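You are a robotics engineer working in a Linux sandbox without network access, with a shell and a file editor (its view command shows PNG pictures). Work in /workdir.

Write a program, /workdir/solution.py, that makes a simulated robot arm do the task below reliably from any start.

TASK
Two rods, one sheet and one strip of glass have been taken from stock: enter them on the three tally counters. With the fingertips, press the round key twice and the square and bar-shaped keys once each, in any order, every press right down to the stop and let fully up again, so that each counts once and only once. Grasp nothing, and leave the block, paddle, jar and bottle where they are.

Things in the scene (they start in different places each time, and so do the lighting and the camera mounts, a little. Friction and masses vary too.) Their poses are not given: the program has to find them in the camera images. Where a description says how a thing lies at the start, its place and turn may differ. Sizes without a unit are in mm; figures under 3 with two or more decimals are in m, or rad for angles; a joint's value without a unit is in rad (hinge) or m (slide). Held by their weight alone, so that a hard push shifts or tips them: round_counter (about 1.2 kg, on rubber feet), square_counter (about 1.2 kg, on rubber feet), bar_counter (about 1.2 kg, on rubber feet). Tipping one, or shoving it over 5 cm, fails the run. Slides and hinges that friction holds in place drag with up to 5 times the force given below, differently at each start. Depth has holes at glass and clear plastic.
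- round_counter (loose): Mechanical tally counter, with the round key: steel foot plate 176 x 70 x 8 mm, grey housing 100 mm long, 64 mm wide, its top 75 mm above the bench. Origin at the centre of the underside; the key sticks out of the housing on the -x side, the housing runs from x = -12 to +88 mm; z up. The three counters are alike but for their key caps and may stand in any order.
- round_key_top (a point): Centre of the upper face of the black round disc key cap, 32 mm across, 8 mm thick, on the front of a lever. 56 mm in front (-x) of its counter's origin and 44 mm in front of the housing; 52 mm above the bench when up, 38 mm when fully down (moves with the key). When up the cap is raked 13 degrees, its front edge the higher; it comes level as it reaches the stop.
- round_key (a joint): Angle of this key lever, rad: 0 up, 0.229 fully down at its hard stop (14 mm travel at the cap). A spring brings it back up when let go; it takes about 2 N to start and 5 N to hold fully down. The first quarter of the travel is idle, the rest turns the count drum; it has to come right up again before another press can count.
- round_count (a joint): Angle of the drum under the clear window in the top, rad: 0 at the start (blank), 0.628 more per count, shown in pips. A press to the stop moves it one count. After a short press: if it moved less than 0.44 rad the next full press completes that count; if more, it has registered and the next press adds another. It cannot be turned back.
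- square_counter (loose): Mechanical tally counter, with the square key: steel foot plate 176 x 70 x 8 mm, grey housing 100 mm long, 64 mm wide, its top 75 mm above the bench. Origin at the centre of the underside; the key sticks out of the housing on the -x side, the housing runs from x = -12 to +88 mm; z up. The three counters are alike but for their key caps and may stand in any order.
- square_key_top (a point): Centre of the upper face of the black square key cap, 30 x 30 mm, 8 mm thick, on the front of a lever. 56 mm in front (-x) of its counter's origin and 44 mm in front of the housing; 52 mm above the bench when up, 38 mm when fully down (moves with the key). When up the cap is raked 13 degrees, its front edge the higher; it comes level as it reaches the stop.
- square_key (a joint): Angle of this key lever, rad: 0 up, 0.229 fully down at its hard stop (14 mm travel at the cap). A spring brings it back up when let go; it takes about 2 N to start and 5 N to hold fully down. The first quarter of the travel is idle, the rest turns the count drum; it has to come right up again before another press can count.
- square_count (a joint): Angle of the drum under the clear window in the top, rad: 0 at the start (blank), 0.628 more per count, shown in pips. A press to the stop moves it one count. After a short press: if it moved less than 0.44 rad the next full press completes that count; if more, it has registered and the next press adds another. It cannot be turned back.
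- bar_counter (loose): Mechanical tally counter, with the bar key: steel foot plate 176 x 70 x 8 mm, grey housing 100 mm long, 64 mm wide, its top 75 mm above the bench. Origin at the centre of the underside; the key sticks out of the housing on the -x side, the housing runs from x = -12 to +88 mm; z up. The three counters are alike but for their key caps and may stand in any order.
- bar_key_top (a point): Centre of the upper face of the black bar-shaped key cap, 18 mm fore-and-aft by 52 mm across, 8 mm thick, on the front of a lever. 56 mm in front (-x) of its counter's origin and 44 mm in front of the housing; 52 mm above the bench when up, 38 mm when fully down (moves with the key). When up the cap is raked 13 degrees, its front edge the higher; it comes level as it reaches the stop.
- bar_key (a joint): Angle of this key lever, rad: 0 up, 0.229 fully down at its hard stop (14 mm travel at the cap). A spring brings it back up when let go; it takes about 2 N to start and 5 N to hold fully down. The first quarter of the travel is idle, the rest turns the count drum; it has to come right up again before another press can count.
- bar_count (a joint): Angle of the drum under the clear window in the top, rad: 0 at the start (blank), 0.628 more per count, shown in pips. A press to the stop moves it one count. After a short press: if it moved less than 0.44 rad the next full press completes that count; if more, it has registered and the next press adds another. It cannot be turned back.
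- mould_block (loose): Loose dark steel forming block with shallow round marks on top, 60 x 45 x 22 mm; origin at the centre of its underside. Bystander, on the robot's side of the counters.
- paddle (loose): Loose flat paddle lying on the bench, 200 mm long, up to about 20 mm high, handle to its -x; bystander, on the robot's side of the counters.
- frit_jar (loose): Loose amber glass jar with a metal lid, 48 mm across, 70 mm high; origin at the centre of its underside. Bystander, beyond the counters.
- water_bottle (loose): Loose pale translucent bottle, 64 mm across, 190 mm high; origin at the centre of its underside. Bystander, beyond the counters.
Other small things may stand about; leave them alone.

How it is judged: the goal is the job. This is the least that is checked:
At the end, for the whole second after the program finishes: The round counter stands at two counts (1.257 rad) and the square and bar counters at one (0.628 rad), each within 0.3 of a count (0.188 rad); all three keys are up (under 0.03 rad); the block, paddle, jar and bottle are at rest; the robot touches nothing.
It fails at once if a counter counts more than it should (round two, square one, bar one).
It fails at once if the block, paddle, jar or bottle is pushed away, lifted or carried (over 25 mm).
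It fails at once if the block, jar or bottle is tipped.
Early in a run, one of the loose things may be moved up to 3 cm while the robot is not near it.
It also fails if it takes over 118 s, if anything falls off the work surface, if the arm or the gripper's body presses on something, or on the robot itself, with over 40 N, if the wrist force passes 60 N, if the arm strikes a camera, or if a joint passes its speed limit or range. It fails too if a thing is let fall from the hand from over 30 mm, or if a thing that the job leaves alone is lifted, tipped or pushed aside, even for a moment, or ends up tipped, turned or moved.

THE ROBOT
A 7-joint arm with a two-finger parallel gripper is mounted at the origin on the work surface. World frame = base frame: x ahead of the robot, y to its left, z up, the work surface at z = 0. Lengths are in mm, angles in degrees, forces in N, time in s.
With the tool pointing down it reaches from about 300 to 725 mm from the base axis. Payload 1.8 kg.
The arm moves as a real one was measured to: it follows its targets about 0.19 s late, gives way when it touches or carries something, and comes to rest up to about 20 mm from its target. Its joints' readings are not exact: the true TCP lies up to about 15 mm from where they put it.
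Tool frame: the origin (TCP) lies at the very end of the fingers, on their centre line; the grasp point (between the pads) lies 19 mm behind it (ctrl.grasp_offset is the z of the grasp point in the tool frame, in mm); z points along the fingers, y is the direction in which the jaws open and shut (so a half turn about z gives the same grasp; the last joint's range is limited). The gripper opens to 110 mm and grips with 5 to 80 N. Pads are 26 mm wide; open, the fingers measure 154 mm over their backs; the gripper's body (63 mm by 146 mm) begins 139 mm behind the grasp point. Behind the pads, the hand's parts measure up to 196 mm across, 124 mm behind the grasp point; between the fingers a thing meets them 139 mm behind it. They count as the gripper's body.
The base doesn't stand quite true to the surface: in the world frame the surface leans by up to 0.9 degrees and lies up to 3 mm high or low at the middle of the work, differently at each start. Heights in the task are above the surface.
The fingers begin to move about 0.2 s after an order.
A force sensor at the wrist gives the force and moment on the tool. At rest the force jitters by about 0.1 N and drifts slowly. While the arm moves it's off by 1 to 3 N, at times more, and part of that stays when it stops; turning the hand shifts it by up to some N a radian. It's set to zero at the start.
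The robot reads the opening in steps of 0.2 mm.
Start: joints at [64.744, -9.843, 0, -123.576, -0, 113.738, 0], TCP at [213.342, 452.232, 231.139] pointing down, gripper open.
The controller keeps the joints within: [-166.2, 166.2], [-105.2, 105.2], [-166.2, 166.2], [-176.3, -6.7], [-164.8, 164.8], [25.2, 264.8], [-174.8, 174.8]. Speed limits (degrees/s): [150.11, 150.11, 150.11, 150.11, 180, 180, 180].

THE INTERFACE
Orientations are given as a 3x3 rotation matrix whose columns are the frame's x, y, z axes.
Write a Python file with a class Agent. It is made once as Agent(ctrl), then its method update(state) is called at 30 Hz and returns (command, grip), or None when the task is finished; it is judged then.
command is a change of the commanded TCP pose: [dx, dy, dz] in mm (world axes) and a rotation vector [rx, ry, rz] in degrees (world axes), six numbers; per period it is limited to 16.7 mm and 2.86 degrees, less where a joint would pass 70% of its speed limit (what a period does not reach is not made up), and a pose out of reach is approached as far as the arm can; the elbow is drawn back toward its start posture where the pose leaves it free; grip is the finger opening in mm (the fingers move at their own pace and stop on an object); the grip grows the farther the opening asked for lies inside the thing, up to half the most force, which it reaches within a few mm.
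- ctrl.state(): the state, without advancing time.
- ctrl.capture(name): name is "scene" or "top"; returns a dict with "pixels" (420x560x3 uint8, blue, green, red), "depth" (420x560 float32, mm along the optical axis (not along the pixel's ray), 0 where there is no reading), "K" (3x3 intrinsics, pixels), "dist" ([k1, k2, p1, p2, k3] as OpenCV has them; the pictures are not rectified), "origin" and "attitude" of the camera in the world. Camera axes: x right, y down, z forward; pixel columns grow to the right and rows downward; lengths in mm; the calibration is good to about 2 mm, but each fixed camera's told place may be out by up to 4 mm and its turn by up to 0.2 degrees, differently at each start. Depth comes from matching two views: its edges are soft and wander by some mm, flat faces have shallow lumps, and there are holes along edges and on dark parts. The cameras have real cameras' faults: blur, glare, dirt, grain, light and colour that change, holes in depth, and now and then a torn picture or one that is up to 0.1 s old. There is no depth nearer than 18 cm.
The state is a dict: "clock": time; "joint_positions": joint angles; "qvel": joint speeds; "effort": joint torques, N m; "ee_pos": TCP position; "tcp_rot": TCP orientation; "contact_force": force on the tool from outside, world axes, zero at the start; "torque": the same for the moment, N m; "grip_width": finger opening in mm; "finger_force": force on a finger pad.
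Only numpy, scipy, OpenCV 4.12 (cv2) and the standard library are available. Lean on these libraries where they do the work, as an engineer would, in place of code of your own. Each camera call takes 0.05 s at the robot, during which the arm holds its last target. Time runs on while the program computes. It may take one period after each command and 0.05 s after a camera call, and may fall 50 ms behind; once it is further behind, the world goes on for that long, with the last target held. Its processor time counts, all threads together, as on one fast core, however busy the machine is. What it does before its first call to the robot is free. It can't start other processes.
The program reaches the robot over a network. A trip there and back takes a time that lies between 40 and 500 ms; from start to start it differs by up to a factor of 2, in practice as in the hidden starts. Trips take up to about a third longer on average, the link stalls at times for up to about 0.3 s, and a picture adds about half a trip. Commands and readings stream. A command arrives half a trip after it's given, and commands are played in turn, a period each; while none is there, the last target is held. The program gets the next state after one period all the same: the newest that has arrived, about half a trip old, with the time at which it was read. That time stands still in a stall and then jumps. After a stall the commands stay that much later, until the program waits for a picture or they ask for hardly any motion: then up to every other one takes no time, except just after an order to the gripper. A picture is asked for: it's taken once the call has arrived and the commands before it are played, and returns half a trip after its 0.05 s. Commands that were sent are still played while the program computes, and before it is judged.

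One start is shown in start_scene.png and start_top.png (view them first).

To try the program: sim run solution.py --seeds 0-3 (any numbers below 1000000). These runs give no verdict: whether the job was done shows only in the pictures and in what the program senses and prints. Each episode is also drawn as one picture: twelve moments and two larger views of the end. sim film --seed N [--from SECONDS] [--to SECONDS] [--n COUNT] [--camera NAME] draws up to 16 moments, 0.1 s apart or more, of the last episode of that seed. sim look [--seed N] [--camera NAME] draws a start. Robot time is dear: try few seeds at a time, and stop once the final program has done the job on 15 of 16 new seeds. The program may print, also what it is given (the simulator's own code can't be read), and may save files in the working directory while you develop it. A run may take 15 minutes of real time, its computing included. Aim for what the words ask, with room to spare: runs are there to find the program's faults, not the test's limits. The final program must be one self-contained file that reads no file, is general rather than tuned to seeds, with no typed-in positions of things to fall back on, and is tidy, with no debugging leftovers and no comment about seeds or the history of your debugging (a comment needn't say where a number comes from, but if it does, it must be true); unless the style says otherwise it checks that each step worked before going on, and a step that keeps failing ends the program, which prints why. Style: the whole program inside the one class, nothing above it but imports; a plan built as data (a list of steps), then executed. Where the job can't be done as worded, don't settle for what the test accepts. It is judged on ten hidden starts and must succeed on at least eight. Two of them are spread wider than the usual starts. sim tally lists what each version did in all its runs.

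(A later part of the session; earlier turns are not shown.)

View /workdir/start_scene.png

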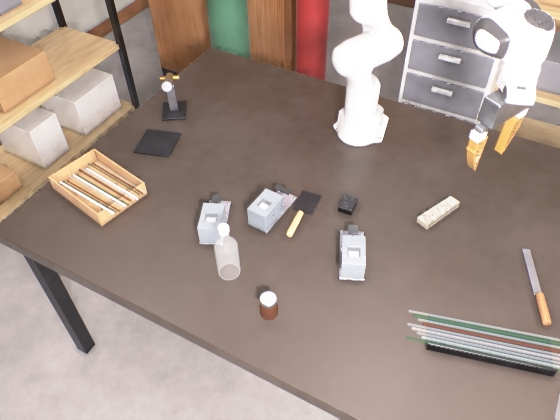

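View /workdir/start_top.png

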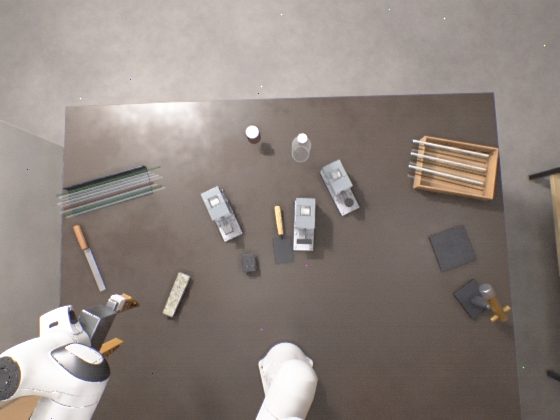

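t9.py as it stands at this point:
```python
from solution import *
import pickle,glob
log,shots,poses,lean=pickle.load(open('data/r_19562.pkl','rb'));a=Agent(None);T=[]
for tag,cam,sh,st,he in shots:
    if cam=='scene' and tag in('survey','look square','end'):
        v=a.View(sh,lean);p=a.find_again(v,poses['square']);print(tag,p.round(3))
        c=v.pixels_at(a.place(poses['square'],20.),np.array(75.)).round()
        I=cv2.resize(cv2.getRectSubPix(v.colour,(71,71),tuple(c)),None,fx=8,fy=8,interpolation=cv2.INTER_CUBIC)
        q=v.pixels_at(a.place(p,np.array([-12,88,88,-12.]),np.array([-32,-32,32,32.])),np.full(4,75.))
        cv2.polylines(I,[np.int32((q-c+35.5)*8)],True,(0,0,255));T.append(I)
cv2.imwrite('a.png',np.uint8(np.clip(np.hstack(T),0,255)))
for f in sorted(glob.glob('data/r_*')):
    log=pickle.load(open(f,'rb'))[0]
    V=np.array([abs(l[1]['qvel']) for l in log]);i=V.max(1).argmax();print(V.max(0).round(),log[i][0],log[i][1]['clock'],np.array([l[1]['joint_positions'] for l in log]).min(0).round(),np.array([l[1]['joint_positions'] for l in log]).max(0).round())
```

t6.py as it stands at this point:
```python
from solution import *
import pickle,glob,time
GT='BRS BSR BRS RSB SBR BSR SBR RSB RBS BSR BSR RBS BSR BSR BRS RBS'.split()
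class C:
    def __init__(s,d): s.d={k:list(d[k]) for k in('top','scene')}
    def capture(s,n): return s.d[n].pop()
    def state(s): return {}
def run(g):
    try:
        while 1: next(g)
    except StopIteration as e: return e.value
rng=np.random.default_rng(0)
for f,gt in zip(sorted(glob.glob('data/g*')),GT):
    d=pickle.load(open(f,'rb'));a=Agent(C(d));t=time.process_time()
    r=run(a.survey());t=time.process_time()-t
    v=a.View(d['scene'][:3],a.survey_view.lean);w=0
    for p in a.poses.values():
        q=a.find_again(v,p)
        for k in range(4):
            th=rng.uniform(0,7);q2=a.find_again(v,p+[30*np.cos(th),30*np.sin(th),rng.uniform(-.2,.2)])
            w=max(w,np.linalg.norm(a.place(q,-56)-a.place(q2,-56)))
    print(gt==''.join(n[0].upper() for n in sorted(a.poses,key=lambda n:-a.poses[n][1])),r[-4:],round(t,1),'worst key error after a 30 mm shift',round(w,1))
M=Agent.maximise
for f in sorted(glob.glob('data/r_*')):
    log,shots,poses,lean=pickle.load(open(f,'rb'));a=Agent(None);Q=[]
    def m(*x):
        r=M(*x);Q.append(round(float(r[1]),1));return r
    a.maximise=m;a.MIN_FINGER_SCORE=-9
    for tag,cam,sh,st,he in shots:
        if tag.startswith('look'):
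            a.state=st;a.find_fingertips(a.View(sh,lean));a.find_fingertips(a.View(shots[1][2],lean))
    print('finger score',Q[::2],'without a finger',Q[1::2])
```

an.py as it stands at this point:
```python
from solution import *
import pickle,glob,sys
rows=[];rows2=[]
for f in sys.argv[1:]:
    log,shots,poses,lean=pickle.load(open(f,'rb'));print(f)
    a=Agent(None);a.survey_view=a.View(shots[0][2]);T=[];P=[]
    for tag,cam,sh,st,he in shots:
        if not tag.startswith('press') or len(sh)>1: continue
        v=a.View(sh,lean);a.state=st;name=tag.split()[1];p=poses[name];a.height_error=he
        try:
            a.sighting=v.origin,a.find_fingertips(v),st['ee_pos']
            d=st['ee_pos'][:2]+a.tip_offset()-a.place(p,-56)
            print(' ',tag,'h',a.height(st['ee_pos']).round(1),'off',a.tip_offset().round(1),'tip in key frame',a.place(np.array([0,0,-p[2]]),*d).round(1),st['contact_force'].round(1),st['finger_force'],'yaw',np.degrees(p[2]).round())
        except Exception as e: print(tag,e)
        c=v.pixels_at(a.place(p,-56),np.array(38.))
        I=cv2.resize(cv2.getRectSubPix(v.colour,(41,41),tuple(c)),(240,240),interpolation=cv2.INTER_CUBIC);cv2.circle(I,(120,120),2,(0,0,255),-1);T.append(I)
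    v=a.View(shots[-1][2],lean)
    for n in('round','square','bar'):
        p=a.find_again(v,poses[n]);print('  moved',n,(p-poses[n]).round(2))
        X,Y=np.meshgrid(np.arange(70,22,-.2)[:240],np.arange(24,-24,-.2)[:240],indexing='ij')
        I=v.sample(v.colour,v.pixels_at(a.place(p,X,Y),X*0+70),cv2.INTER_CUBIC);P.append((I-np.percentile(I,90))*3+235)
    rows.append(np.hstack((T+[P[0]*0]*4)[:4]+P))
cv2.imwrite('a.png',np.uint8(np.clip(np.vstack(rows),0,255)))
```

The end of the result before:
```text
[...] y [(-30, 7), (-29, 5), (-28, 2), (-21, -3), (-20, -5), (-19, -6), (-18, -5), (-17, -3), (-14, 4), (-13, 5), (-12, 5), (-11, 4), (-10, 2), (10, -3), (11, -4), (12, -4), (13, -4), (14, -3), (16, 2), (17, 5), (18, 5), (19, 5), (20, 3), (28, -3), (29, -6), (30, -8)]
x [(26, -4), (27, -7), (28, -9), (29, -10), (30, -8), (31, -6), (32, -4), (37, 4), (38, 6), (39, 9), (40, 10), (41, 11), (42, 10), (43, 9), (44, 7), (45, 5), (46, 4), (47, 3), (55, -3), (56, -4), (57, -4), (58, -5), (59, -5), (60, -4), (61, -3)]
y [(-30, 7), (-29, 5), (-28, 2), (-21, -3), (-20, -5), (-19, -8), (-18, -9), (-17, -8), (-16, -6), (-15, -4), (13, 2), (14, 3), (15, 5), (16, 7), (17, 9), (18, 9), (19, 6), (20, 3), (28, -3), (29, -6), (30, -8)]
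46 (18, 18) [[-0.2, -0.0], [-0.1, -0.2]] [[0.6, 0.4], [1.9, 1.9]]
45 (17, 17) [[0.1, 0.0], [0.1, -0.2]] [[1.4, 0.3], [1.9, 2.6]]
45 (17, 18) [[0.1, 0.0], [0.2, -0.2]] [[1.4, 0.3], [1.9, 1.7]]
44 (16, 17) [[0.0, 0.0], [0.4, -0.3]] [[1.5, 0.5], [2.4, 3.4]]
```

```bash
cd /workdir; python3 t9.py | head -3; python3 t6.py | head -16; cat solution.py; awk 'length>120' solution.py
```

```bash
cd /workdir; mv data/r_* old/; cat solution.py wrap.txt > dev.py; cat >> dev.py <<'E'
    spoilt=False
    STOPSHOT=False
    def look(s,name):
        r=yield from super().look(name)
        if name=='square' and s.height_error and not s.spoilt:
            s.spoilt=True;p=s.poses[name];s.poses[name]=np.r_[s.place(p,0.,27.),p[2]]
        return r
E
sim run dev.py --seeds 101; python3 an.py data/r_*; sim film --seed 101 --from 85 --n 1 --camera scene
```

```text
survey [5.84066e+02 1.84212e+02 5.10000e-01]
look square [5.84476e+02 1.83437e+02 5.20000e-01]
end [5.84384e+02 1.83211e+02 5.27000e-01]
True 1.02 3.9 worst key error after a 30 mm shift 0.5
True 0.59 3.4 worst key error after a 30 mm shift 0.4
True 1.18 4.0 worst key error after a 30 mm shift 0.8
True 1.12 4.0 worst key error after a 30 mm shift 1.5
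True 0.73 3.9 worst key error after a 30 mm shift 0.7
True 1.11 3.8 worst key error after a 30 mm shift 0.5
True 1.06 3.8 worst key error after a 30 mm shift 0.7
True 0.92 3.9 worst key error after a 30 mm shift 0.7
True 1.00 4.1 worst key error after a 30 mm shift 0.5
True 0.74 3.8 worst key error after a 30 mm shift 0.5
True 0.97 3.9 worst key error after a 30 mm shift 1.7
True 1.10 3.8 worst key error after a 30 mm shift 0.7
True 0.71 3.9 worst key error after a 30 mm shift 0.7
True 0.67 3.9 worst key error after a 30 mm shift 0.5
True 1.07 3.8 worst key error after a 30 mm shift 0.7
True 0.68 3.9 worst key error after a 30 mm shift 0.6
import itertools

import cv2
import numpy as np
from scipy import ndimage, optimize
from scipy.spatial.transform import Rotation


class Agent:
    """Enters counts on three tally counters by pressing their keys with the closed fingertips.

    Both cameras survey the counters and tell the key caps apart. Over each key the scene camera
    sees the fingertips and the counter in the same picture, which cancels the errors of the camera
    and of the joint readings; one touch on a housing supplies the height that a single view lacks.
    A press is done when the force climbs steeply with the fingertips at the height of the stop.

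    Lengths are in mm and forces in N. A counter's pose is (x, y, yaw in rad); heights are above the bench.
    """

    # The job
    PRESSES = {"round": 2, "square": 1, "bar": 1}

    # A counter, in its own frame
    LID_X, LID_HALF, LID_Z = 38.0, (50.0, 32.0), 75.0
    WINDOW_X, WINDOW_HALF = 46.0, (18.0, 18.0)
    FOOT_HALF, FOOT_Z = (88.0, 35.0), 8.0
    KEY_X, KEY_UP_Z, KEY_DOWN_Z, KEY_RAKE = -56.0, 52.0, 38.0, 0.229
    CAP_HALF = {"round": (16.0, 16.0), "square": (15.0, 15.0), "bar": (9.0, 26.0)}
    GAUGE_X = 8.0  # solid part of the lid, in front of the window

    # The closed fingers form a wedge: (distance behind the tip, half thickness), and half its width
    WEDGE, WEDGE_HALF_WIDTH = ((0.0, 2.2), (40.0, 20.5), (75.0, 34.0)), 13.0

    # Motion
    RATE = 30.0
    TRAVEL_Z, KEY_CLEAR_Z = 120.0, 75.0
    TRAVEL_SPEED, NEAR_SPEED, PUSH_SPEED = 200.0, 60.0, 12.0  # mm/s
    TURN_SPEED = 30.0  # degrees/s
    DRIFT_GAIN = 0.7  # 1/s, sideways correction during a descent
    REPLY_TIME = 0.8  # s from a command until the readings begin to show it

    # Contact
    FIRM_RISE, FIRM_TRAVEL = 6.0, 2.0  # a hard stop: the force rises this much within this travel
    TOUCH_FORCE, STOP_FORCE, MAX_FORCE = 2.5, 12.0, 28.0
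    STOP_TOLERANCE = 7.0
    HEIGHT_DOUBT = 22.0  # how far off the height readings may be before the first touch

    # Vision
    SEARCH_RADIUS = 850.0  # about the robot's base, for a lid whose key is within reach
    SHIFT_RADIUS = 55.0  # about a lid's last place, in case the counter has been moved
    MIN_HOUSING_SCORE, MIN_CAP_MARGIN, MIN_FINGER_SCORE = 0.48, 0.15, 2.5

    TRIES = 3

    class Failed(Exception):
        """A step did not work, and it is safe to try it again."""

    class Abort(Exception):
        """A step did not work, and trying it again could do harm."""

    class View:
        """Several pictures from one camera, merged and rectified, with heights above the bench."""

        def __init__(self, shots, lean=None):
            self.K, self.origin, self.attitude = (shots[0][k] for k in ("K", "origin", "attitude"))
            rows, cols = shots[0]["depth"].shape
            maps = cv2.initUndistortRectifyMap(self.K, shots[0]["dist"], None, self.K, (cols, rows), cv2.CV_32FC1)

            colours = np.float32([s["pixels"] for s in shots])
            levels = colours.mean(axis=(1, 2), keepdims=True, dtype=float) + 1.0
            colours *= levels.mean(axis=0) / levels
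            self.colour = cv2.remap(np.median(colours, axis=0), *maps, cv2.INTER_CUBIC)

            depth = np.ma.median(np.ma.masked_equal([s["depth"] for s in shots], 0), axis=0).filled(np.nan)
            depth = cv2.remap(np.float32(depth), *maps, cv2.INTER_NEAREST)
            pixels = np.mgrid[:cols, :rows].T
            points = self.origin + self.ray(pixels) * depth[..., None]

            near = points[::4, ::4].reshape(-1, 3)
            near = near[(abs(near[:, 2]) < 35) & (near[:, 0] > 250) & (np.hypot(near[:, 0], near[:, 1]) < 800)]
            if len(near) < 300:
                raise Agent.Failed("the bench does not show in the depth picture")
            design = np.c_[near[:, :2], np.ones(len(near))]
            plane = optimize.least_squares(lambda c: design @ c - near[:, 2], np.zeros(3), lambda c: design,
                                           loss="cauchy", f_scale=3.0).x
            self.height = np.float32(points[..., 2] - points[..., :2] @ plane[:2] - plane[2])
            # The depth's own offset is larger than the bench's, so only the plane's lean is kept.
            self.lean = lean or (plane[:2], near[:, :2].mean(axis=0))

        def bench(self, xy):
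            """World z of the bench at xy."""
            slope, middle = self.lean
            return (xy - middle) @ slope

        def ray(self, pixels):
            """World direction through each pixel, per unit of depth."""
            return np.insert(pixels, 2, 1, axis=-1) @ (self.attitude @ np.linalg.inv(self.K)).T

        def project(self, points):
            image = (points - self.origin) @ (self.attitude @ self.K.T)
            return image[..., :2] / image[..., 2:]

        def pixels_at(self, xy, height):
            return self.project(np.concatenate([xy, (height + self.bench(xy))[..., None]], axis=-1))

        @staticmethod
        def sample(image, pixels, interpolation=cv2.INTER_LINEAR):
            grid = np.float32(pixels).reshape(len(pixels), -1, 2)
            return cv2.remap(image, grid, None, interpolation).reshape(pixels.shape[:-1] + image.shape[2:])

    # ---------------------------------------------------------------- plan

    def __init__(self, ctrl):
        self.ctrl = ctrl
        self.state = None
        self.target = self.rotation = None  # where the joint readings should put the TCP, and its turn
        self.survey_view = None
        self.poses = {}  # each counter's pose, by the shape of its cap
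        self.sighting = None  # the fingertips as last seen: camera origin, ray, TCP reading
        self.height_error = 0.0  # TCP reading minus true height
        self.script = self.run()

    def update(self, state):
        self.state = state
        command = next(self.script, None)
        return None if command is None else (command, 0.0)

    def run(self):
        self.target = np.array(self.state["ee_pos"], float)
        self.rotation = Rotation.from_matrix(self.state["tcp_rot"])
        if (yield from self.execute([("survey",)])) and (yield from self.execute(self.make_plan())):
            print("Done: every key was pressed to its stop and released.")

    def make_plan(self):
        """The steps of the job, taking the counters from the robot's left to its right."""
        plan = []
        for name in sorted(self.poses, key=lambda n: -self.poses[n][1]):
            first = not plan
            plan.append(("look", name))
            if first:
                plan.append(("gauge", name))
            plan += [("press", name), ("release", name)] * self.PRESSES[name]
        return plan

    def execute(self, plan):
        """Carry out the steps in turn; returns whether they all worked."""
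        for action, *args in plan:
            label = " ".join([action, *args])
            try:
                yield from self.attempt(action, args, label)
            except (self.Failed, self.Abort) as reason:
                print(f"Giving up at '{label}': {reason}")
                yield from self.rise()
                return False
        return True

    def attempt(self, action, args, label):
        for tries in range(1, self.TRIES + 1):
            try:
                if tries > 1 and action in ("gauge", "press"):
                    yield from self.look(*args)
                report = yield from getattr(self, action)(*args)
                print(f"{self.state['clock']:5.1f} s  {label}: {report}")
                return
            except self.Failed as reason:
                if tries == self.TRIES:
                    raise
                print(f"{self.state['clock']:5.1f} s  {label} failed, trying again: {reason}")

    # ---------------------------------------------------------------- steps

    def survey(self):
        """Find the three counters and tell which is which."""
        yield from self.hold(0.1)
        top = self.photograph("top")
        scene = self.photograph("scene", top.lean)
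        found = self.find_housings(top, np.zeros(2), self.SEARCH_RADIUS, np.radians(np.arange(0, 360, 6)), 3)
        poses = [self.fit_edges(top, pose, with_foot=True) for pose in found]
        scores = np.array([self.cap_scores(top, pose) + self.cap_scores(scene, self.find_again(scene, pose))
                           for pose in poses])
        ranked = sorted((scores[range(3), order].sum(), order) for order in itertools.permutations(range(3)))
        margin = ranked[-1][0] - ranked[-2][0]
        if margin < self.MIN_CAP_MARGIN:
            raise self.Failed(f"the key caps cannot be told apart (margin {margin:.2f})")
        self.survey_view = top
        self.poses = {list(self.CAP_HALF)[i]: pose for i, pose in zip(ranked[-1][1], poses)}
        places = ", ".join(f"{n} ({p[0]:.0f}, {p[1]:.0f})" for n, p in self.poses.items())
        return f"{places}; caps told apart by a margin of {margin:.2f}"

    def look(self, name):
        """Hover over the key and find both the counter and the fingertips with the scene camera."""
        pose = self.poses[name]
        yield from self.rise()
        yield from self.move(self.reading_at(self.place(pose, self.KEY_X), self.TRAVEL_Z), self.TRAVEL_SPEED,
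                             self.hand_rotation(pose))
        yield from self.rest()
        if self.state["grip_width"] > 3.0:
            raise self.Failed("the fingers have not closed")
        view = self.photograph("scene", self.survey_view.lean)
        self.poses[name] = self.find_again(view, pose)
        self.sighting = view.origin, self.find_fingertips(view), np.array(self.state["ee_pos"])
        shift = self.place(self.poses[name], self.KEY_X) - self.place(pose, self.KEY_X)
        return f"key {shift.round(1)} mm from where it was last seen, fingertips {self.tip_offset().round(1)} mm off"

    def gauge(self, name):
        """Touch the lid, whose height is known, to learn the error of the height readings."""
        yield from self.go_over(name, self.GAUGE_X, self.TRAVEL_Z)
        yield from self.go_over(name, self.GAUGE_X, self.LID_Z + self.HEIGHT_DOUBT + 8.0)
        firm, heights, _ = yield from self.push(self.LID_Z, self.HEIGHT_DOUBT, self.FIRM_RISE)
        if not firm:
            raise self.Failed("the fingertips did not meet the lid")
        self.height_error += heights[-1] - self.LID_Z
        yield from self.rise()
        return f"the height reads {self.height_error:.1f} mm high, fingertips {self.tip_offset().round(1)} mm off"

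    def press(self, name):
        """Push the key down in one stroke until it is on its stop."""
        yield from self.go_over(name, self.KEY_X, self.TRAVEL_Z)
        # Joint friction shifts the hand sideways when it reverses, so it is lined up after a move downward.
        yield from self.go_over(name, self.KEY_X, self.KEY_CLEAR_Z)
        yield from self.settle()
        firm, heights, forces = yield from self.push(self.KEY_DOWN_Z, self.STOP_TOLERANCE, self.STOP_FORCE)
        loaded = heights[forces > self.TOUCH_FORCE]
        if not firm:
            # Above half travel the drum has not registered, and the next full press completes the count.
            if np.all(loaded > (self.KEY_UP_Z + self.KEY_DOWN_Z) / 2):
                raise self.Failed("the fingertips missed the key")
            raise self.Abort("the stop was not felt, and another press might count twice")
        miss = heights[-1] - self.KEY_DOWN_Z
        self.height_error += miss
        yield from self.hold(0.3)
        return (f"on the stop with {forces[-1]:.1f} N, {loaded[0] - heights[-1]:.1f} mm down under load, "
                f"{miss:+.1f} mm from the expected height")

    def release(self, name):
        """Lift the fingertips well clear of the cap, so that the spring brings the key right up."""
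        yield from self.rise()
        yield from self.rest()
        gap = self.height(self.state["ee_pos"]) - self.KEY_UP_Z
        if gap < 30.0:
            yield from self.nudge(np.array([0.0, 0.0, 15.0]))
            raise self.Failed(f"the fingertips are not clear of the {name} key")
        return f"fingertips {gap:.0f} mm above the cap"

    # ---------------------------------------------------------------- geometry

    @staticmethod
    def place(pose, x, y=0.0):
        """World xy of the point (x, y) of a counter; poses and points broadcast."""
        cos, sin = np.cos(pose[..., 2]), np.sin(pose[..., 2])
        return np.stack([pose[..., 0] + cos * x - sin * y, pose[..., 1] + sin * x + cos * y], axis=-1)

    @staticmethod
    def hand_rotation(pose):
        """Fingers down with their edge along the lever, by the half turn that twists the wrist less."""
        bearing = np.arctan2(pose[1], pose[0])
        yaw = bearing + (pose[2] - bearing + np.pi / 2) % np.pi - np.pi / 2
        return Rotation.from_euler("xz", [np.pi, yaw])

    def height(self, reading):
        """Height of the fingertips above the bench for a TCP reading."""
        return reading[2] - self.height_error - self.survey_view.bench(reading[:2])

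    def tip_offset(self):
        """Where the scene camera places the fingertips in xy, less where the joint readings do."""
        if self.sighting is None:
            return np.zeros(2)
        origin, ray, reading = self.sighting
        tip = origin + ray * (reading[2] - self.height_error - origin[2]) / ray[2]
        return tip[:2] - reading[:2]

    def reading_at(self, xy, height):
        """The TCP reading with the fingertips at xy, as the scene camera has it, and at this height."""
        xy = xy - self.tip_offset()
        return np.append(xy, height + self.height_error + self.survey_view.bench(xy))

    # ---------------------------------------------------------------- motion

    def hold(self, seconds):
        for _ in range(round(seconds * self.RATE)):
            yield np.zeros(6)

    def move(self, goal, speed, rotation=None):
        """Carry the target to the goal along a straight line, easing in and out."""
        rotation = self.rotation if rotation is None else rotation
        change = np.r_[goal - self.target, (rotation * self.rotation.inv()).as_rotvec(degrees=True)]
        seconds = max(np.linalg.norm(change[:3]) / speed, np.linalg.norm(change[3:]) / self.TURN_SPEED, 0.2)
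        progress = (1 - np.cos(np.linspace(0, np.pi, round(seconds * self.RATE) + 1))) / 2
        self.target, self.rotation = goal, rotation
        for share in np.diff(progress):
            yield change * share

    def go_over(self, name, x, height):
        yield from self.move(self.reading_at(self.place(self.poses[name], x), height), self.NEAR_SPEED)

    def rise(self):
        """Go straight up to the travel height, if below it."""
        lift = 0.0 if self.survey_view is None else self.TRAVEL_Z - self.height(self.target)
        if lift > 1.0:
            yield from self.move(self.target + [0.0, 0.0, lift], self.NEAR_SPEED)

    def rest(self):
        """Wait until fresh readings show the arm standing still."""
        yield from self.hold(self.REPLY_TIME)
        mark = self.state
        for _ in range(round(4.0 * self.RATE)):
            yield np.zeros(6)
            if np.linalg.norm(self.state["ee_pos"] - mark["ee_pos"]) > 0.5:
                mark = self.state
            elif self.state["clock"] - mark["clock"] > 0.25:
                return
        raise self.Failed("the arm does not come to rest")

    @staticmethod
    def nudge(change):
        """Shift the commanded pose but not the target, to make up for the arm's sag and friction."""
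        for _ in range(6):
            yield np.r_[change / 6, 0.0, 0.0, 0.0]

    def settle(self):
        """Correct the arm's sideways error at rest."""
        for _ in range(4):
            yield from self.rest()
            error = (self.target - self.state["ee_pos"]) * [1, 1, 0]
            if np.linalg.norm(error) < 3.0:
                return
            yield from self.nudge(error)
        raise self.Failed(f"the arm stays {np.linalg.norm(error):.0f} mm from its target")

    def push(self, stop, tolerance, force):
        """Descend slowly until a hard stop bears the given force within the tolerance of its height.

        Ends early on too much force, or once the fingertips are lower than the stop can be.
        Returns whether the stop was felt, and the heights and upward forces along the way.
        """
        step = np.array([0.0, 0.0, -self.PUSH_SPEED / self.RATE])
        baseline = self.state["contact_force"][2]
        trace, clock, stale = [], None, 0
        for _ in range(round(15.0 * self.RATE)):
            stale = stale + 1 if self.state["clock"] == clock else 0
            clock = self.state["clock"]
            trace.append((self.height(self.state["ee_pos"]), self.state["contact_force"][2] - baseline))
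            heights, forces = np.transpose(trace)
            rise = forces[-1] - forces[heights < heights[-1] + self.FIRM_TRAVEL].min()
            if forces[-1] > force and rise > self.FIRM_RISE and abs(heights[-1] - stop) < tolerance:
                return True, heights, forces
            if forces[-1] > self.MAX_FORCE or heights[-1] < stop - tolerance:
                break
            if stale > 2:
                yield np.zeros(6)
                continue
            self.target = self.target + step
            free = forces[-1] < self.TOUCH_FORCE and heights[-1] > self.KEY_UP_Z + 4.0
            drift = (self.target - self.state["ee_pos"]) * [1, 1, 0] * free
            yield np.r_[step + self.DRIFT_GAIN * drift / self.RATE, 0.0, 0.0, 0.0]
        return False, heights, forces

    # ---------------------------------------------------------------- vision

    def photograph(self, camera, lean=None):
        shots = [self.ctrl.capture(camera) for _ in range(3)]
        self.state = self.ctrl.state()
        return self.View(shots, lean)

    @staticmethod
    def maximise(score, start, reach, steps):
        """Coarse-to-fine grid search; score takes an array of candidates."""
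        grid = np.array(list(itertools.product(np.linspace(-1, 1, steps), repeat=len(start))))
        for zoom in (1, 3, 9):
            candidates = start + grid * reach / zoom
            scores = score(candidates)
            start = candidates[scores.argmax()]
        return start, scores.max()

    def find_housings(self, view, centre, radius, yaws, count):
        """Rough poses of counters near the centre, by matching their lid and key against a map of heights."""
        cell, margin = 3.0, 108.0
        low, high = centre - radius - margin, centre + radius + margin
        xy = np.moveaxis(np.mgrid[max(low[0], 0.0):high[0]:cell, low[1]:high[1]:cell], 0, -1)
        lid_map, cap_map = (np.float32(abs(view.sample(view.height, view.pixels_at(xy, z)) - z) < 13.0)
                            for z in (self.LID_Z, self.KEY_UP_Z - 5.0))
        offsets = np.mgrid[-margin:margin + 1:cell, -margin:margin + 1:cell]
        maps = []
        for yaw in yaws:
            local = self.place(np.array([self.LID_X, 0.0, -yaw]), *offsets)

            def box(x, half):
                return np.all(abs(local - [x, 0.0]) < half, axis=-1)

            lid = box(self.LID_X, self.LID_HALF) & ~box(self.WINDOW_X, self.WINDOW_HALF)
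            rim = box(self.LID_X, np.add(self.LID_HALF, 10.0)) & ~lid
            cap = box(self.KEY_X, np.min(list(self.CAP_HALF.values()), axis=0))
            maps.append(cv2.filter2D(lid_map, -1, lid / lid.sum() - rim / rim.sum(), borderType=cv2.BORDER_CONSTANT)
                        + cv2.filter2D(cap_map, -1, 0.25 * cap / cap.sum(), borderType=cv2.BORDER_CONSTANT))
        best, turn = np.max(maps, axis=0), yaws[np.argmax(maps, axis=0)]
        best[np.linalg.norm(xy - centre, axis=-1) > radius] = 0.0
        poses = []
        for _ in range(count):
            peak = np.unravel_index(best.argmax(), best.shape)
            if best[peak] < self.MIN_HOUSING_SCORE:
                raise self.Failed(f"{len(poses)} of {count} counters found")
            poses.append(self.pose_from_lid(np.append(xy[peak], turn[peak])))
            best[np.linalg.norm(xy - xy[peak], axis=-1) < 60.0] = 0.0
        return poses

    def pose_from_lid(self, lid):
        """A counter's pose from the centre and yaw of its lid."""
        return np.concatenate([self.place(lid, -self.LID_X), lid[..., 2:]], axis=-1)

    def find_again(self, view, pose):
        """The pose, in this view, of the counter last seen near the given pose."""
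        yaws = pose[2] + np.radians(np.arange(-24, 25, 4))
        rough, = self.find_housings(view, self.place(pose, self.LID_X), self.SHIFT_RADIUS, yaws, 1)
        return self.fit_edges(view, rough, with_foot=False)

    def fit_edges(self, view, pose, with_foot):
        """Refine a pose until the lid, its window and, if asked, the foot plate's front lie on colour edges."""
        corners = np.array([(-1, -1), (1, -1), (1, 1), (-1, 1), (-1, -1)])
        outlines = [np.insert(corners * half + [x, 0.0], 2, self.LID_Z, axis=1)
                    for x, half in ((self.LID_X, self.LID_HALF), (self.WINDOW_X, self.WINDOW_HALF))]
        if with_foot:
            x, y = self.FOOT_HALF
            outlines.append(np.insert([(-x / 3, y), (-x, y), (-x, -y), (-x / 3, -y)], 2, self.FOOT_Z, axis=1))
        pieces = np.concatenate([np.linspace(a, b, 7 * round(np.linalg.norm(b - a) / 22.0) + 2)[1:-1].reshape(-1, 7, 3)
                                 for outline in outlines for a, b in zip(outline, outline[1:])])

        def contrast(lids):
            xy = self.place(self.pose_from_lid(lids)[:, None, None], pieces[..., 0], pieces[..., 1])
            pixels = view.pixels_at(xy, pieces[..., 2])
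            along = pixels[:, :, -1:] - pixels[:, :, :1]
            across = 0.8 * along[..., ::-1] * [1, -1] / np.linalg.norm(along, axis=-1, keepdims=True)
            step = view.sample(view.colour, pixels + across) - view.sample(view.colour, pixels - across)
            return np.sqrt(np.linalg.norm(step.mean(axis=2), axis=-1)).mean(axis=1)

        lid, _ = self.maximise(contrast, np.append(self.place(pose, self.LID_X), pose[2]), [8.0, 8.0, 0.12], 9)
        return self.pose_from_lid(lid)

    def cap_outline(self, name):
        """Points on a cap's rim and their normals, as complex numbers, except where the lever joins."""
        a, b = self.CAP_HALF[name]
        if name == "round":
            normals = np.exp(2j * np.pi * np.arange(48) / 48)
            points = a * normals
        else:
            points, normals = np.transpose([(normal * (out + 1j * t), normal)
                                            for normal, out, half in ((1, a, b), (1j, b, a), (-1, a, b), (-1j, b, a))
                                            for t in np.arange(2 - half, half - 1, 2)])
        free = (points.real < 0) | (abs(points.imag) >= 7.0)
        return points[free], normals[free]

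    def cap_scores(self, view, pose):
        """For each shape of cap, how well the picture's edges run along its outline."""
        half = 40
        x, y = np.mgrid[-half:half + 1, -half:half + 1]
        pixels = view.pixels_at(self.place(pose, self.KEY_X + x, y), self.KEY_UP_Z - self.KEY_RAKE * x)
        patch = view.sample(view.colour, pixels, cv2.INTER_CUBIC)
        dx, dy = (ndimage.gaussian_filter(patch, (1, 1, 0), order=order) for order in ((1, 0, 0), (0, 1, 0)))
        # Squaring the gradient keeps an edge's direction and drops which side is the darker.
        direction = ((dx + 1j * dy) ** 2).sum(axis=-1) / ((dx ** 2 + dy ** 2).sum(axis=-1) + 4.0)
        centres = (x + half + 1j * (y + half))[(abs(x) <= 3) & (abs(y) <= 3)]
        scores = []
        for name in self.CAP_HALF:
            points, normals = self.cap_outline(name)
            spots = centres[:, None] + points
            seen = ndimage.map_coordinates(direction, [spots.real, spots.imag], order=1)
            scores.append((seen * normals.conj() ** 2).real.mean(axis=1).max())
        return np.array(scores)

    def find_fingertips(self, view):
        """The camera's ray to the TCP, by sliding the wedge's silhouette onto the orange fingers."""
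        wedge = np.array([(sx * self.WEDGE_HALF_WIDTH, sy * half, -back)
                          for back, half in self.WEDGE for sx in (-1, 1) for sy in (-1, 1)])
        corners = view.project(self.state["ee_pos"] + wedge @ np.transpose(self.state["tcp_rot"]))
        hull = cv2.convexHull(np.float32(corners), returnPoints=False).ravel()
        points, normals = [], []
        for i, j in zip(hull, np.roll(hull, -1)):
            if max(wedge[i, 2], wedge[j, 2]) > wedge[:, 2].min():  # the model's upper end is not an edge
                along = corners[j] - corners[i]
                length = np.linalg.norm(along)
                count = int(2 * length) + 1
                points += list(corners[i] + np.outer((np.arange(count) + 0.5) / count, along))
                normals += [along[::-1] * [1, -1] / length] * count
        points, normals = np.array(points), np.array(normals)

        def contrast(image, shifts):
            spots = points + shifts[:, None]
            step = view.sample(image, spots - 1.2 * normals) - view.sample(image, spots + 1.2 * normals)
            return (np.sign(step) * np.sqrt(abs(step))).mean(axis=1)

        # Saturation tells the fingers from pale wood behind them; red less blue has the truer edge.
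        blue, _, red = cv2.split(cv2.GaussianBlur(view.colour, (0, 0), 0.8))
        saturation = 250.0 * (red - blue) / (red + blue + 20.0)
        orange = view.colour[..., 2] - view.colour[..., 0]
        shift, score = self.maximise(lambda shifts: contrast(saturation, shifts), np.zeros(2), 13.0, 27)
        if score < self.MIN_FINGER_SCORE:
            raise self.Failed("the fingertips do not show in the picture")
        shift, _ = self.maximise(lambda shifts: contrast(orange, shifts), shift, 1.0, 9)
        return view.ray(view.project(self.state["ee_pos"]) + shift)
```

```text
seed 101: ran (91.51 s, 1.43 s of it while the program computed)
  peaks (forces smoothed over 0.04 s; joint_speed as a share of its limit): {'wrist_N': 18.1, 'joint_speed': 0.38}
  printed:
      0.0 s  survey: bar (615, 158), round (558, -247), square (493, -54); caps told apart by a margin of 1.10
     10.1 s  look bar: key [4.4 2.6] mm from where it was last seen, fingertips [0.3 7.9] mm off
     18.4 s  gauge bar: the height reads 2.3 mm high, fingertips [-1.5  7.1] mm off
     29.8 s  press bar: on the stop with 12.2 N, 13.5 mm down under load, -1.7 mm from the expected height
     32.7 s  release bar: fingertips 62 mm above the cap
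     35.0 s  look square: key [6.  2.3] mm from where it was last seen, fingertips [-3.6  4.7] mm off
     44.1 s  press square failed, trying again: the fingertips missed the key
     58.2 s  press square: on the stop with 12.2 N, 12.4 mm down under load, -0.7 mm from the expected height
     61.1 s  release square: fingertips 62 mm above the cap
     63.4 s  look round: key [5.7 1.8] mm from where it was last seen, fingertips [ 2.7 10.7] mm off
     73.2 s  press round: on the stop with 12.4 N, 13.0 mm down under load, +0.2 mm from the expected height
     76.1 s  release round: fingertips 62 mm above the cap
     83.8 s  press round: on the stop with 12.2 N, 13.2 mm down under load, +0.0 mm from the expected height
     86.7 s  release round: fingertips 62 mm above the cap
    Done: every key was pressed to its stop and released.
    finished at 86.6667 27530
seed 101 drawn, picture: /workdir/pics/film_26_101.png
1 run
data/r_27530.pkl
  moved round [ 0.09 -0.12  0.  ]
  moved square [-0.07 -0.32  0.  ]
  moved bar [0. 0. 0.]
picture: /workdir/pics/part_0_101.png
```

View /workdir/pics/part_0_101.png

```bash
cd /workdir; sim run solution.py --seeds 200-203 > f1.log 2>&1; cat f1.log
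```

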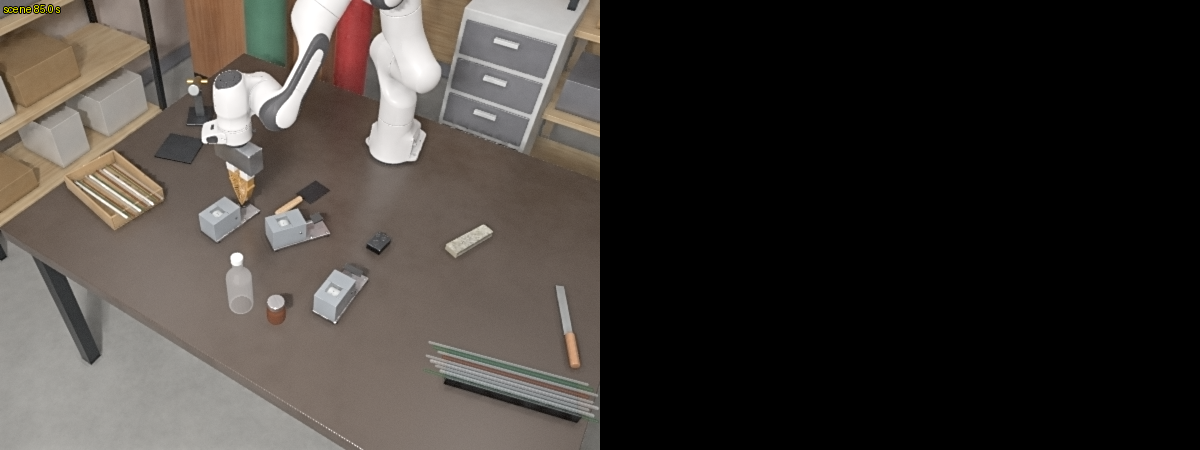

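```text
seed 200: ran (78.88 s, 1.17 s of it while the program computed)
  peaks (forces smoothed over 0.04 s; joint_speed as a share of its limit): {'wrist_N': 19.6, 'joint_speed': 0.14}
  printed:
      4.7 s  survey: square (587, -300), round (587, 185), bar (668, 25); caps told apart by a margin of 0.86
     11.2 s  look round: key [3.9 1.2] mm from where it was last seen, fingertips [-1.1  4.5] mm off
     17.4 s  gauge round: the height reads 6.5 mm high, fingertips [-6.2  2.6] mm off
     28.7 s  press round: on the stop with 12.2 N, 13.1 mm down under load, -1.9 mm from the expected height
     31.6 s  release round: fingertips 62 mm above the cap
     39.6 s  press round: on the stop with 12.4 N, 13.1 mm down under load, +0.1 mm from the expected height
     42.6 s  release round: fingertips 62 mm above the cap
     47.6 s  look bar: key [3.3 2. ] mm from where it was last seen, fingertips [-4.7  5.3] mm off
     55.7 s  press bar: on the stop with 12.3 N, 12.2 mm down under load, +0.2 mm from the expected height
     58.6 s  release bar: fingertips 62 mm above the cap
     64.1 s  look square: key [3.7 1.4] mm from where it was last seen, fingertips [-4.2  4.5] mm off
     74.1 s  press square: on the stop with 14.4 N, 13.0 mm down under load, -1.0 mm from the expected height
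     77.1 s  release square: fingertips 62 mm above the cap
    Done: every key was pressed to its stop and released.
seed 201: ran (70.88 s, 1.92 s of it while the program computed)
  peaks (forces smoothed over 0.04 s; joint_speed as a share of its limit): {'wrist_N': 18.49, 'joint_speed': 0.15}
  printed:
      2.9 s  survey: bar (516, 220), round (588, 59), square (547, -211); caps told apart by a margin of 0.92
      9.1 s  look bar: key [ 1.7 -0.1] mm from where it was last seen, fingertips [-3.1  4.8] mm off
     15.2 s  gauge bar: the height reads 2.2 mm high, fingertips [-5.1  4.2] mm off
     26.4 s  press bar: on the stop with 14.4 N, 12.6 mm down under load, -1.8 mm from the expected height
     29.4 s  release bar: fingertips 62 mm above the cap
     32.9 s  look round: key [ 1.3 -0.5] mm from where it was last seen, fingertips [-2.8  8.8] mm off
     41.7 s  press round: on the stop with 12.1 N, 13.1 mm down under load, +0.7 mm from the expected height
     44.5 s  release round: fingertips 62 mm above the cap
     52.1 s  press round: on the stop with 12.5 N, 13.5 mm down under load, -0.1 mm from the expected height
     55.0 s  release round: fingertips 62 mm above the cap
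     58.8 s  look square: key [ 0.5 -1.2] mm from where it was last seen, fingertips [-4.3  8.8] mm off
     66.5 s  press square: on the stop with 12.2 N, 12.7 mm down under load, +0.3 mm from the expected height
     69.2 s  release square: fingertips 62 mm above the cap
    Done: every key was pressed to its stop and released.
seed 202: ran (73.91 s, 1.59 s of it while the program computed)
  peaks (forces smoothed over 0.04 s; joint_speed as a share of its limit): {'wrist_N': 17.27, 'joint_speed': 0.33}
  printed:
      3.4 s  survey: square (437, -228), bar (577, 154), round (605, 14); caps told apart by a margin of 0.90
     10.3 s  look bar: key [ 4.2 -0.2] mm from where it was last seen, fingertips [-2.3  3. ] mm off
     16.6 s  gauge bar: the height reads 3.5 mm high, fingertips [-5.2  1.9] mm off
     27.7 s  press bar: on the stop with 12.4 N, 12.2 mm down under load, -1.5 mm from the expected height
     30.5 s  release bar: fingertips 62 mm above the cap
     34.7 s  look round: key [2.6 1.9] mm from where it was last seen, fingertips [-2.5  5.5] mm off
     42.4 s  press round: on the stop with 12.0 N, 13.2 mm down under load, -0.0 mm from the expected height
     45.3 s  release round: fingertips 62 mm above the cap
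     52.9 s  press round: on the stop with 12.0 N, 13.5 mm down under load, -0.0 mm from the expected height
     55.7 s  release round: fingertips 62 mm above the cap
     61.9 s  look square: key [2.6 1.2] mm from where it was last seen, fingertips [-1.9  4.7] mm off
     69.4 s  press square: on the stop with 12.3 N, 13.0 mm down under load, -0.6 mm from the expected height
     72.3 s  release square: fingertips 62 mm above the cap
    Done: every key was pressed to its stop and released.
seed 203: ran (82.37 s, 1.78 s of it while the program computed)
  peaks (forces smoothed over 0.04 s; joint_speed as a share of its limit): {'wrist_N': 18.89, 'joint_speed': 0.37}
  printed:
      4.9 s  survey: round (658, 145), square (651, -199), bar (539, 320); caps told apart by a margin of 1.00
     12.9 s  look bar: key [ 6.1 -7.4] mm from where it was last seen, fingertips [2.9 2.5] mm off
     19.6 s  gauge bar: the height reads 5.9 mm high, fingertips [-2.2  1.4] mm off
     31.6 s  press bar: on the stop with 13.5 N, 12.4 mm down under load, -1.7 mm from the expected height
     34.6 s  release bar: fingertips 62 mm above the cap
     40.0 s  look round: key [ 6.4 -8.7] mm from where it was last seen, fingertips [0.7 6. ] mm off
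     48.2 s  press round: on the stop with 12.0 N, 13.3 mm down under load, +1.1 mm from the expected height
     51.2 s  release round: fingertips 62 mm above the cap
     59.0 s  press round: on the stop with 12.3 N, 13.3 mm down under load, +0.0 mm from the expected height
     62.0 s  release round: fingertips 62 mm above the cap
     67.7 s  look square: key [ 3.8 -9.1] mm from where it was last seen, fingertips [ 2.8 10.4] mm off
     77.6 s  press square: on the stop with 12.0 N, 13.4 mm down under load, +0.9 mm from the expected height
     80.5 s  release square: fingertips 62 mm above the cap
    Done: every key was pressed to its stop and released.
seed 200 drawn, picture: /workdir/pics/film_30_200.png
seed 201 drawn, picture: /workdir/pics/film_30_201.png
seed 202 drawn, picture: /workdir/pics/film_30_202.png
seed 203 drawn, picture: /workdir/pics/film_30_203.png
4 run
```

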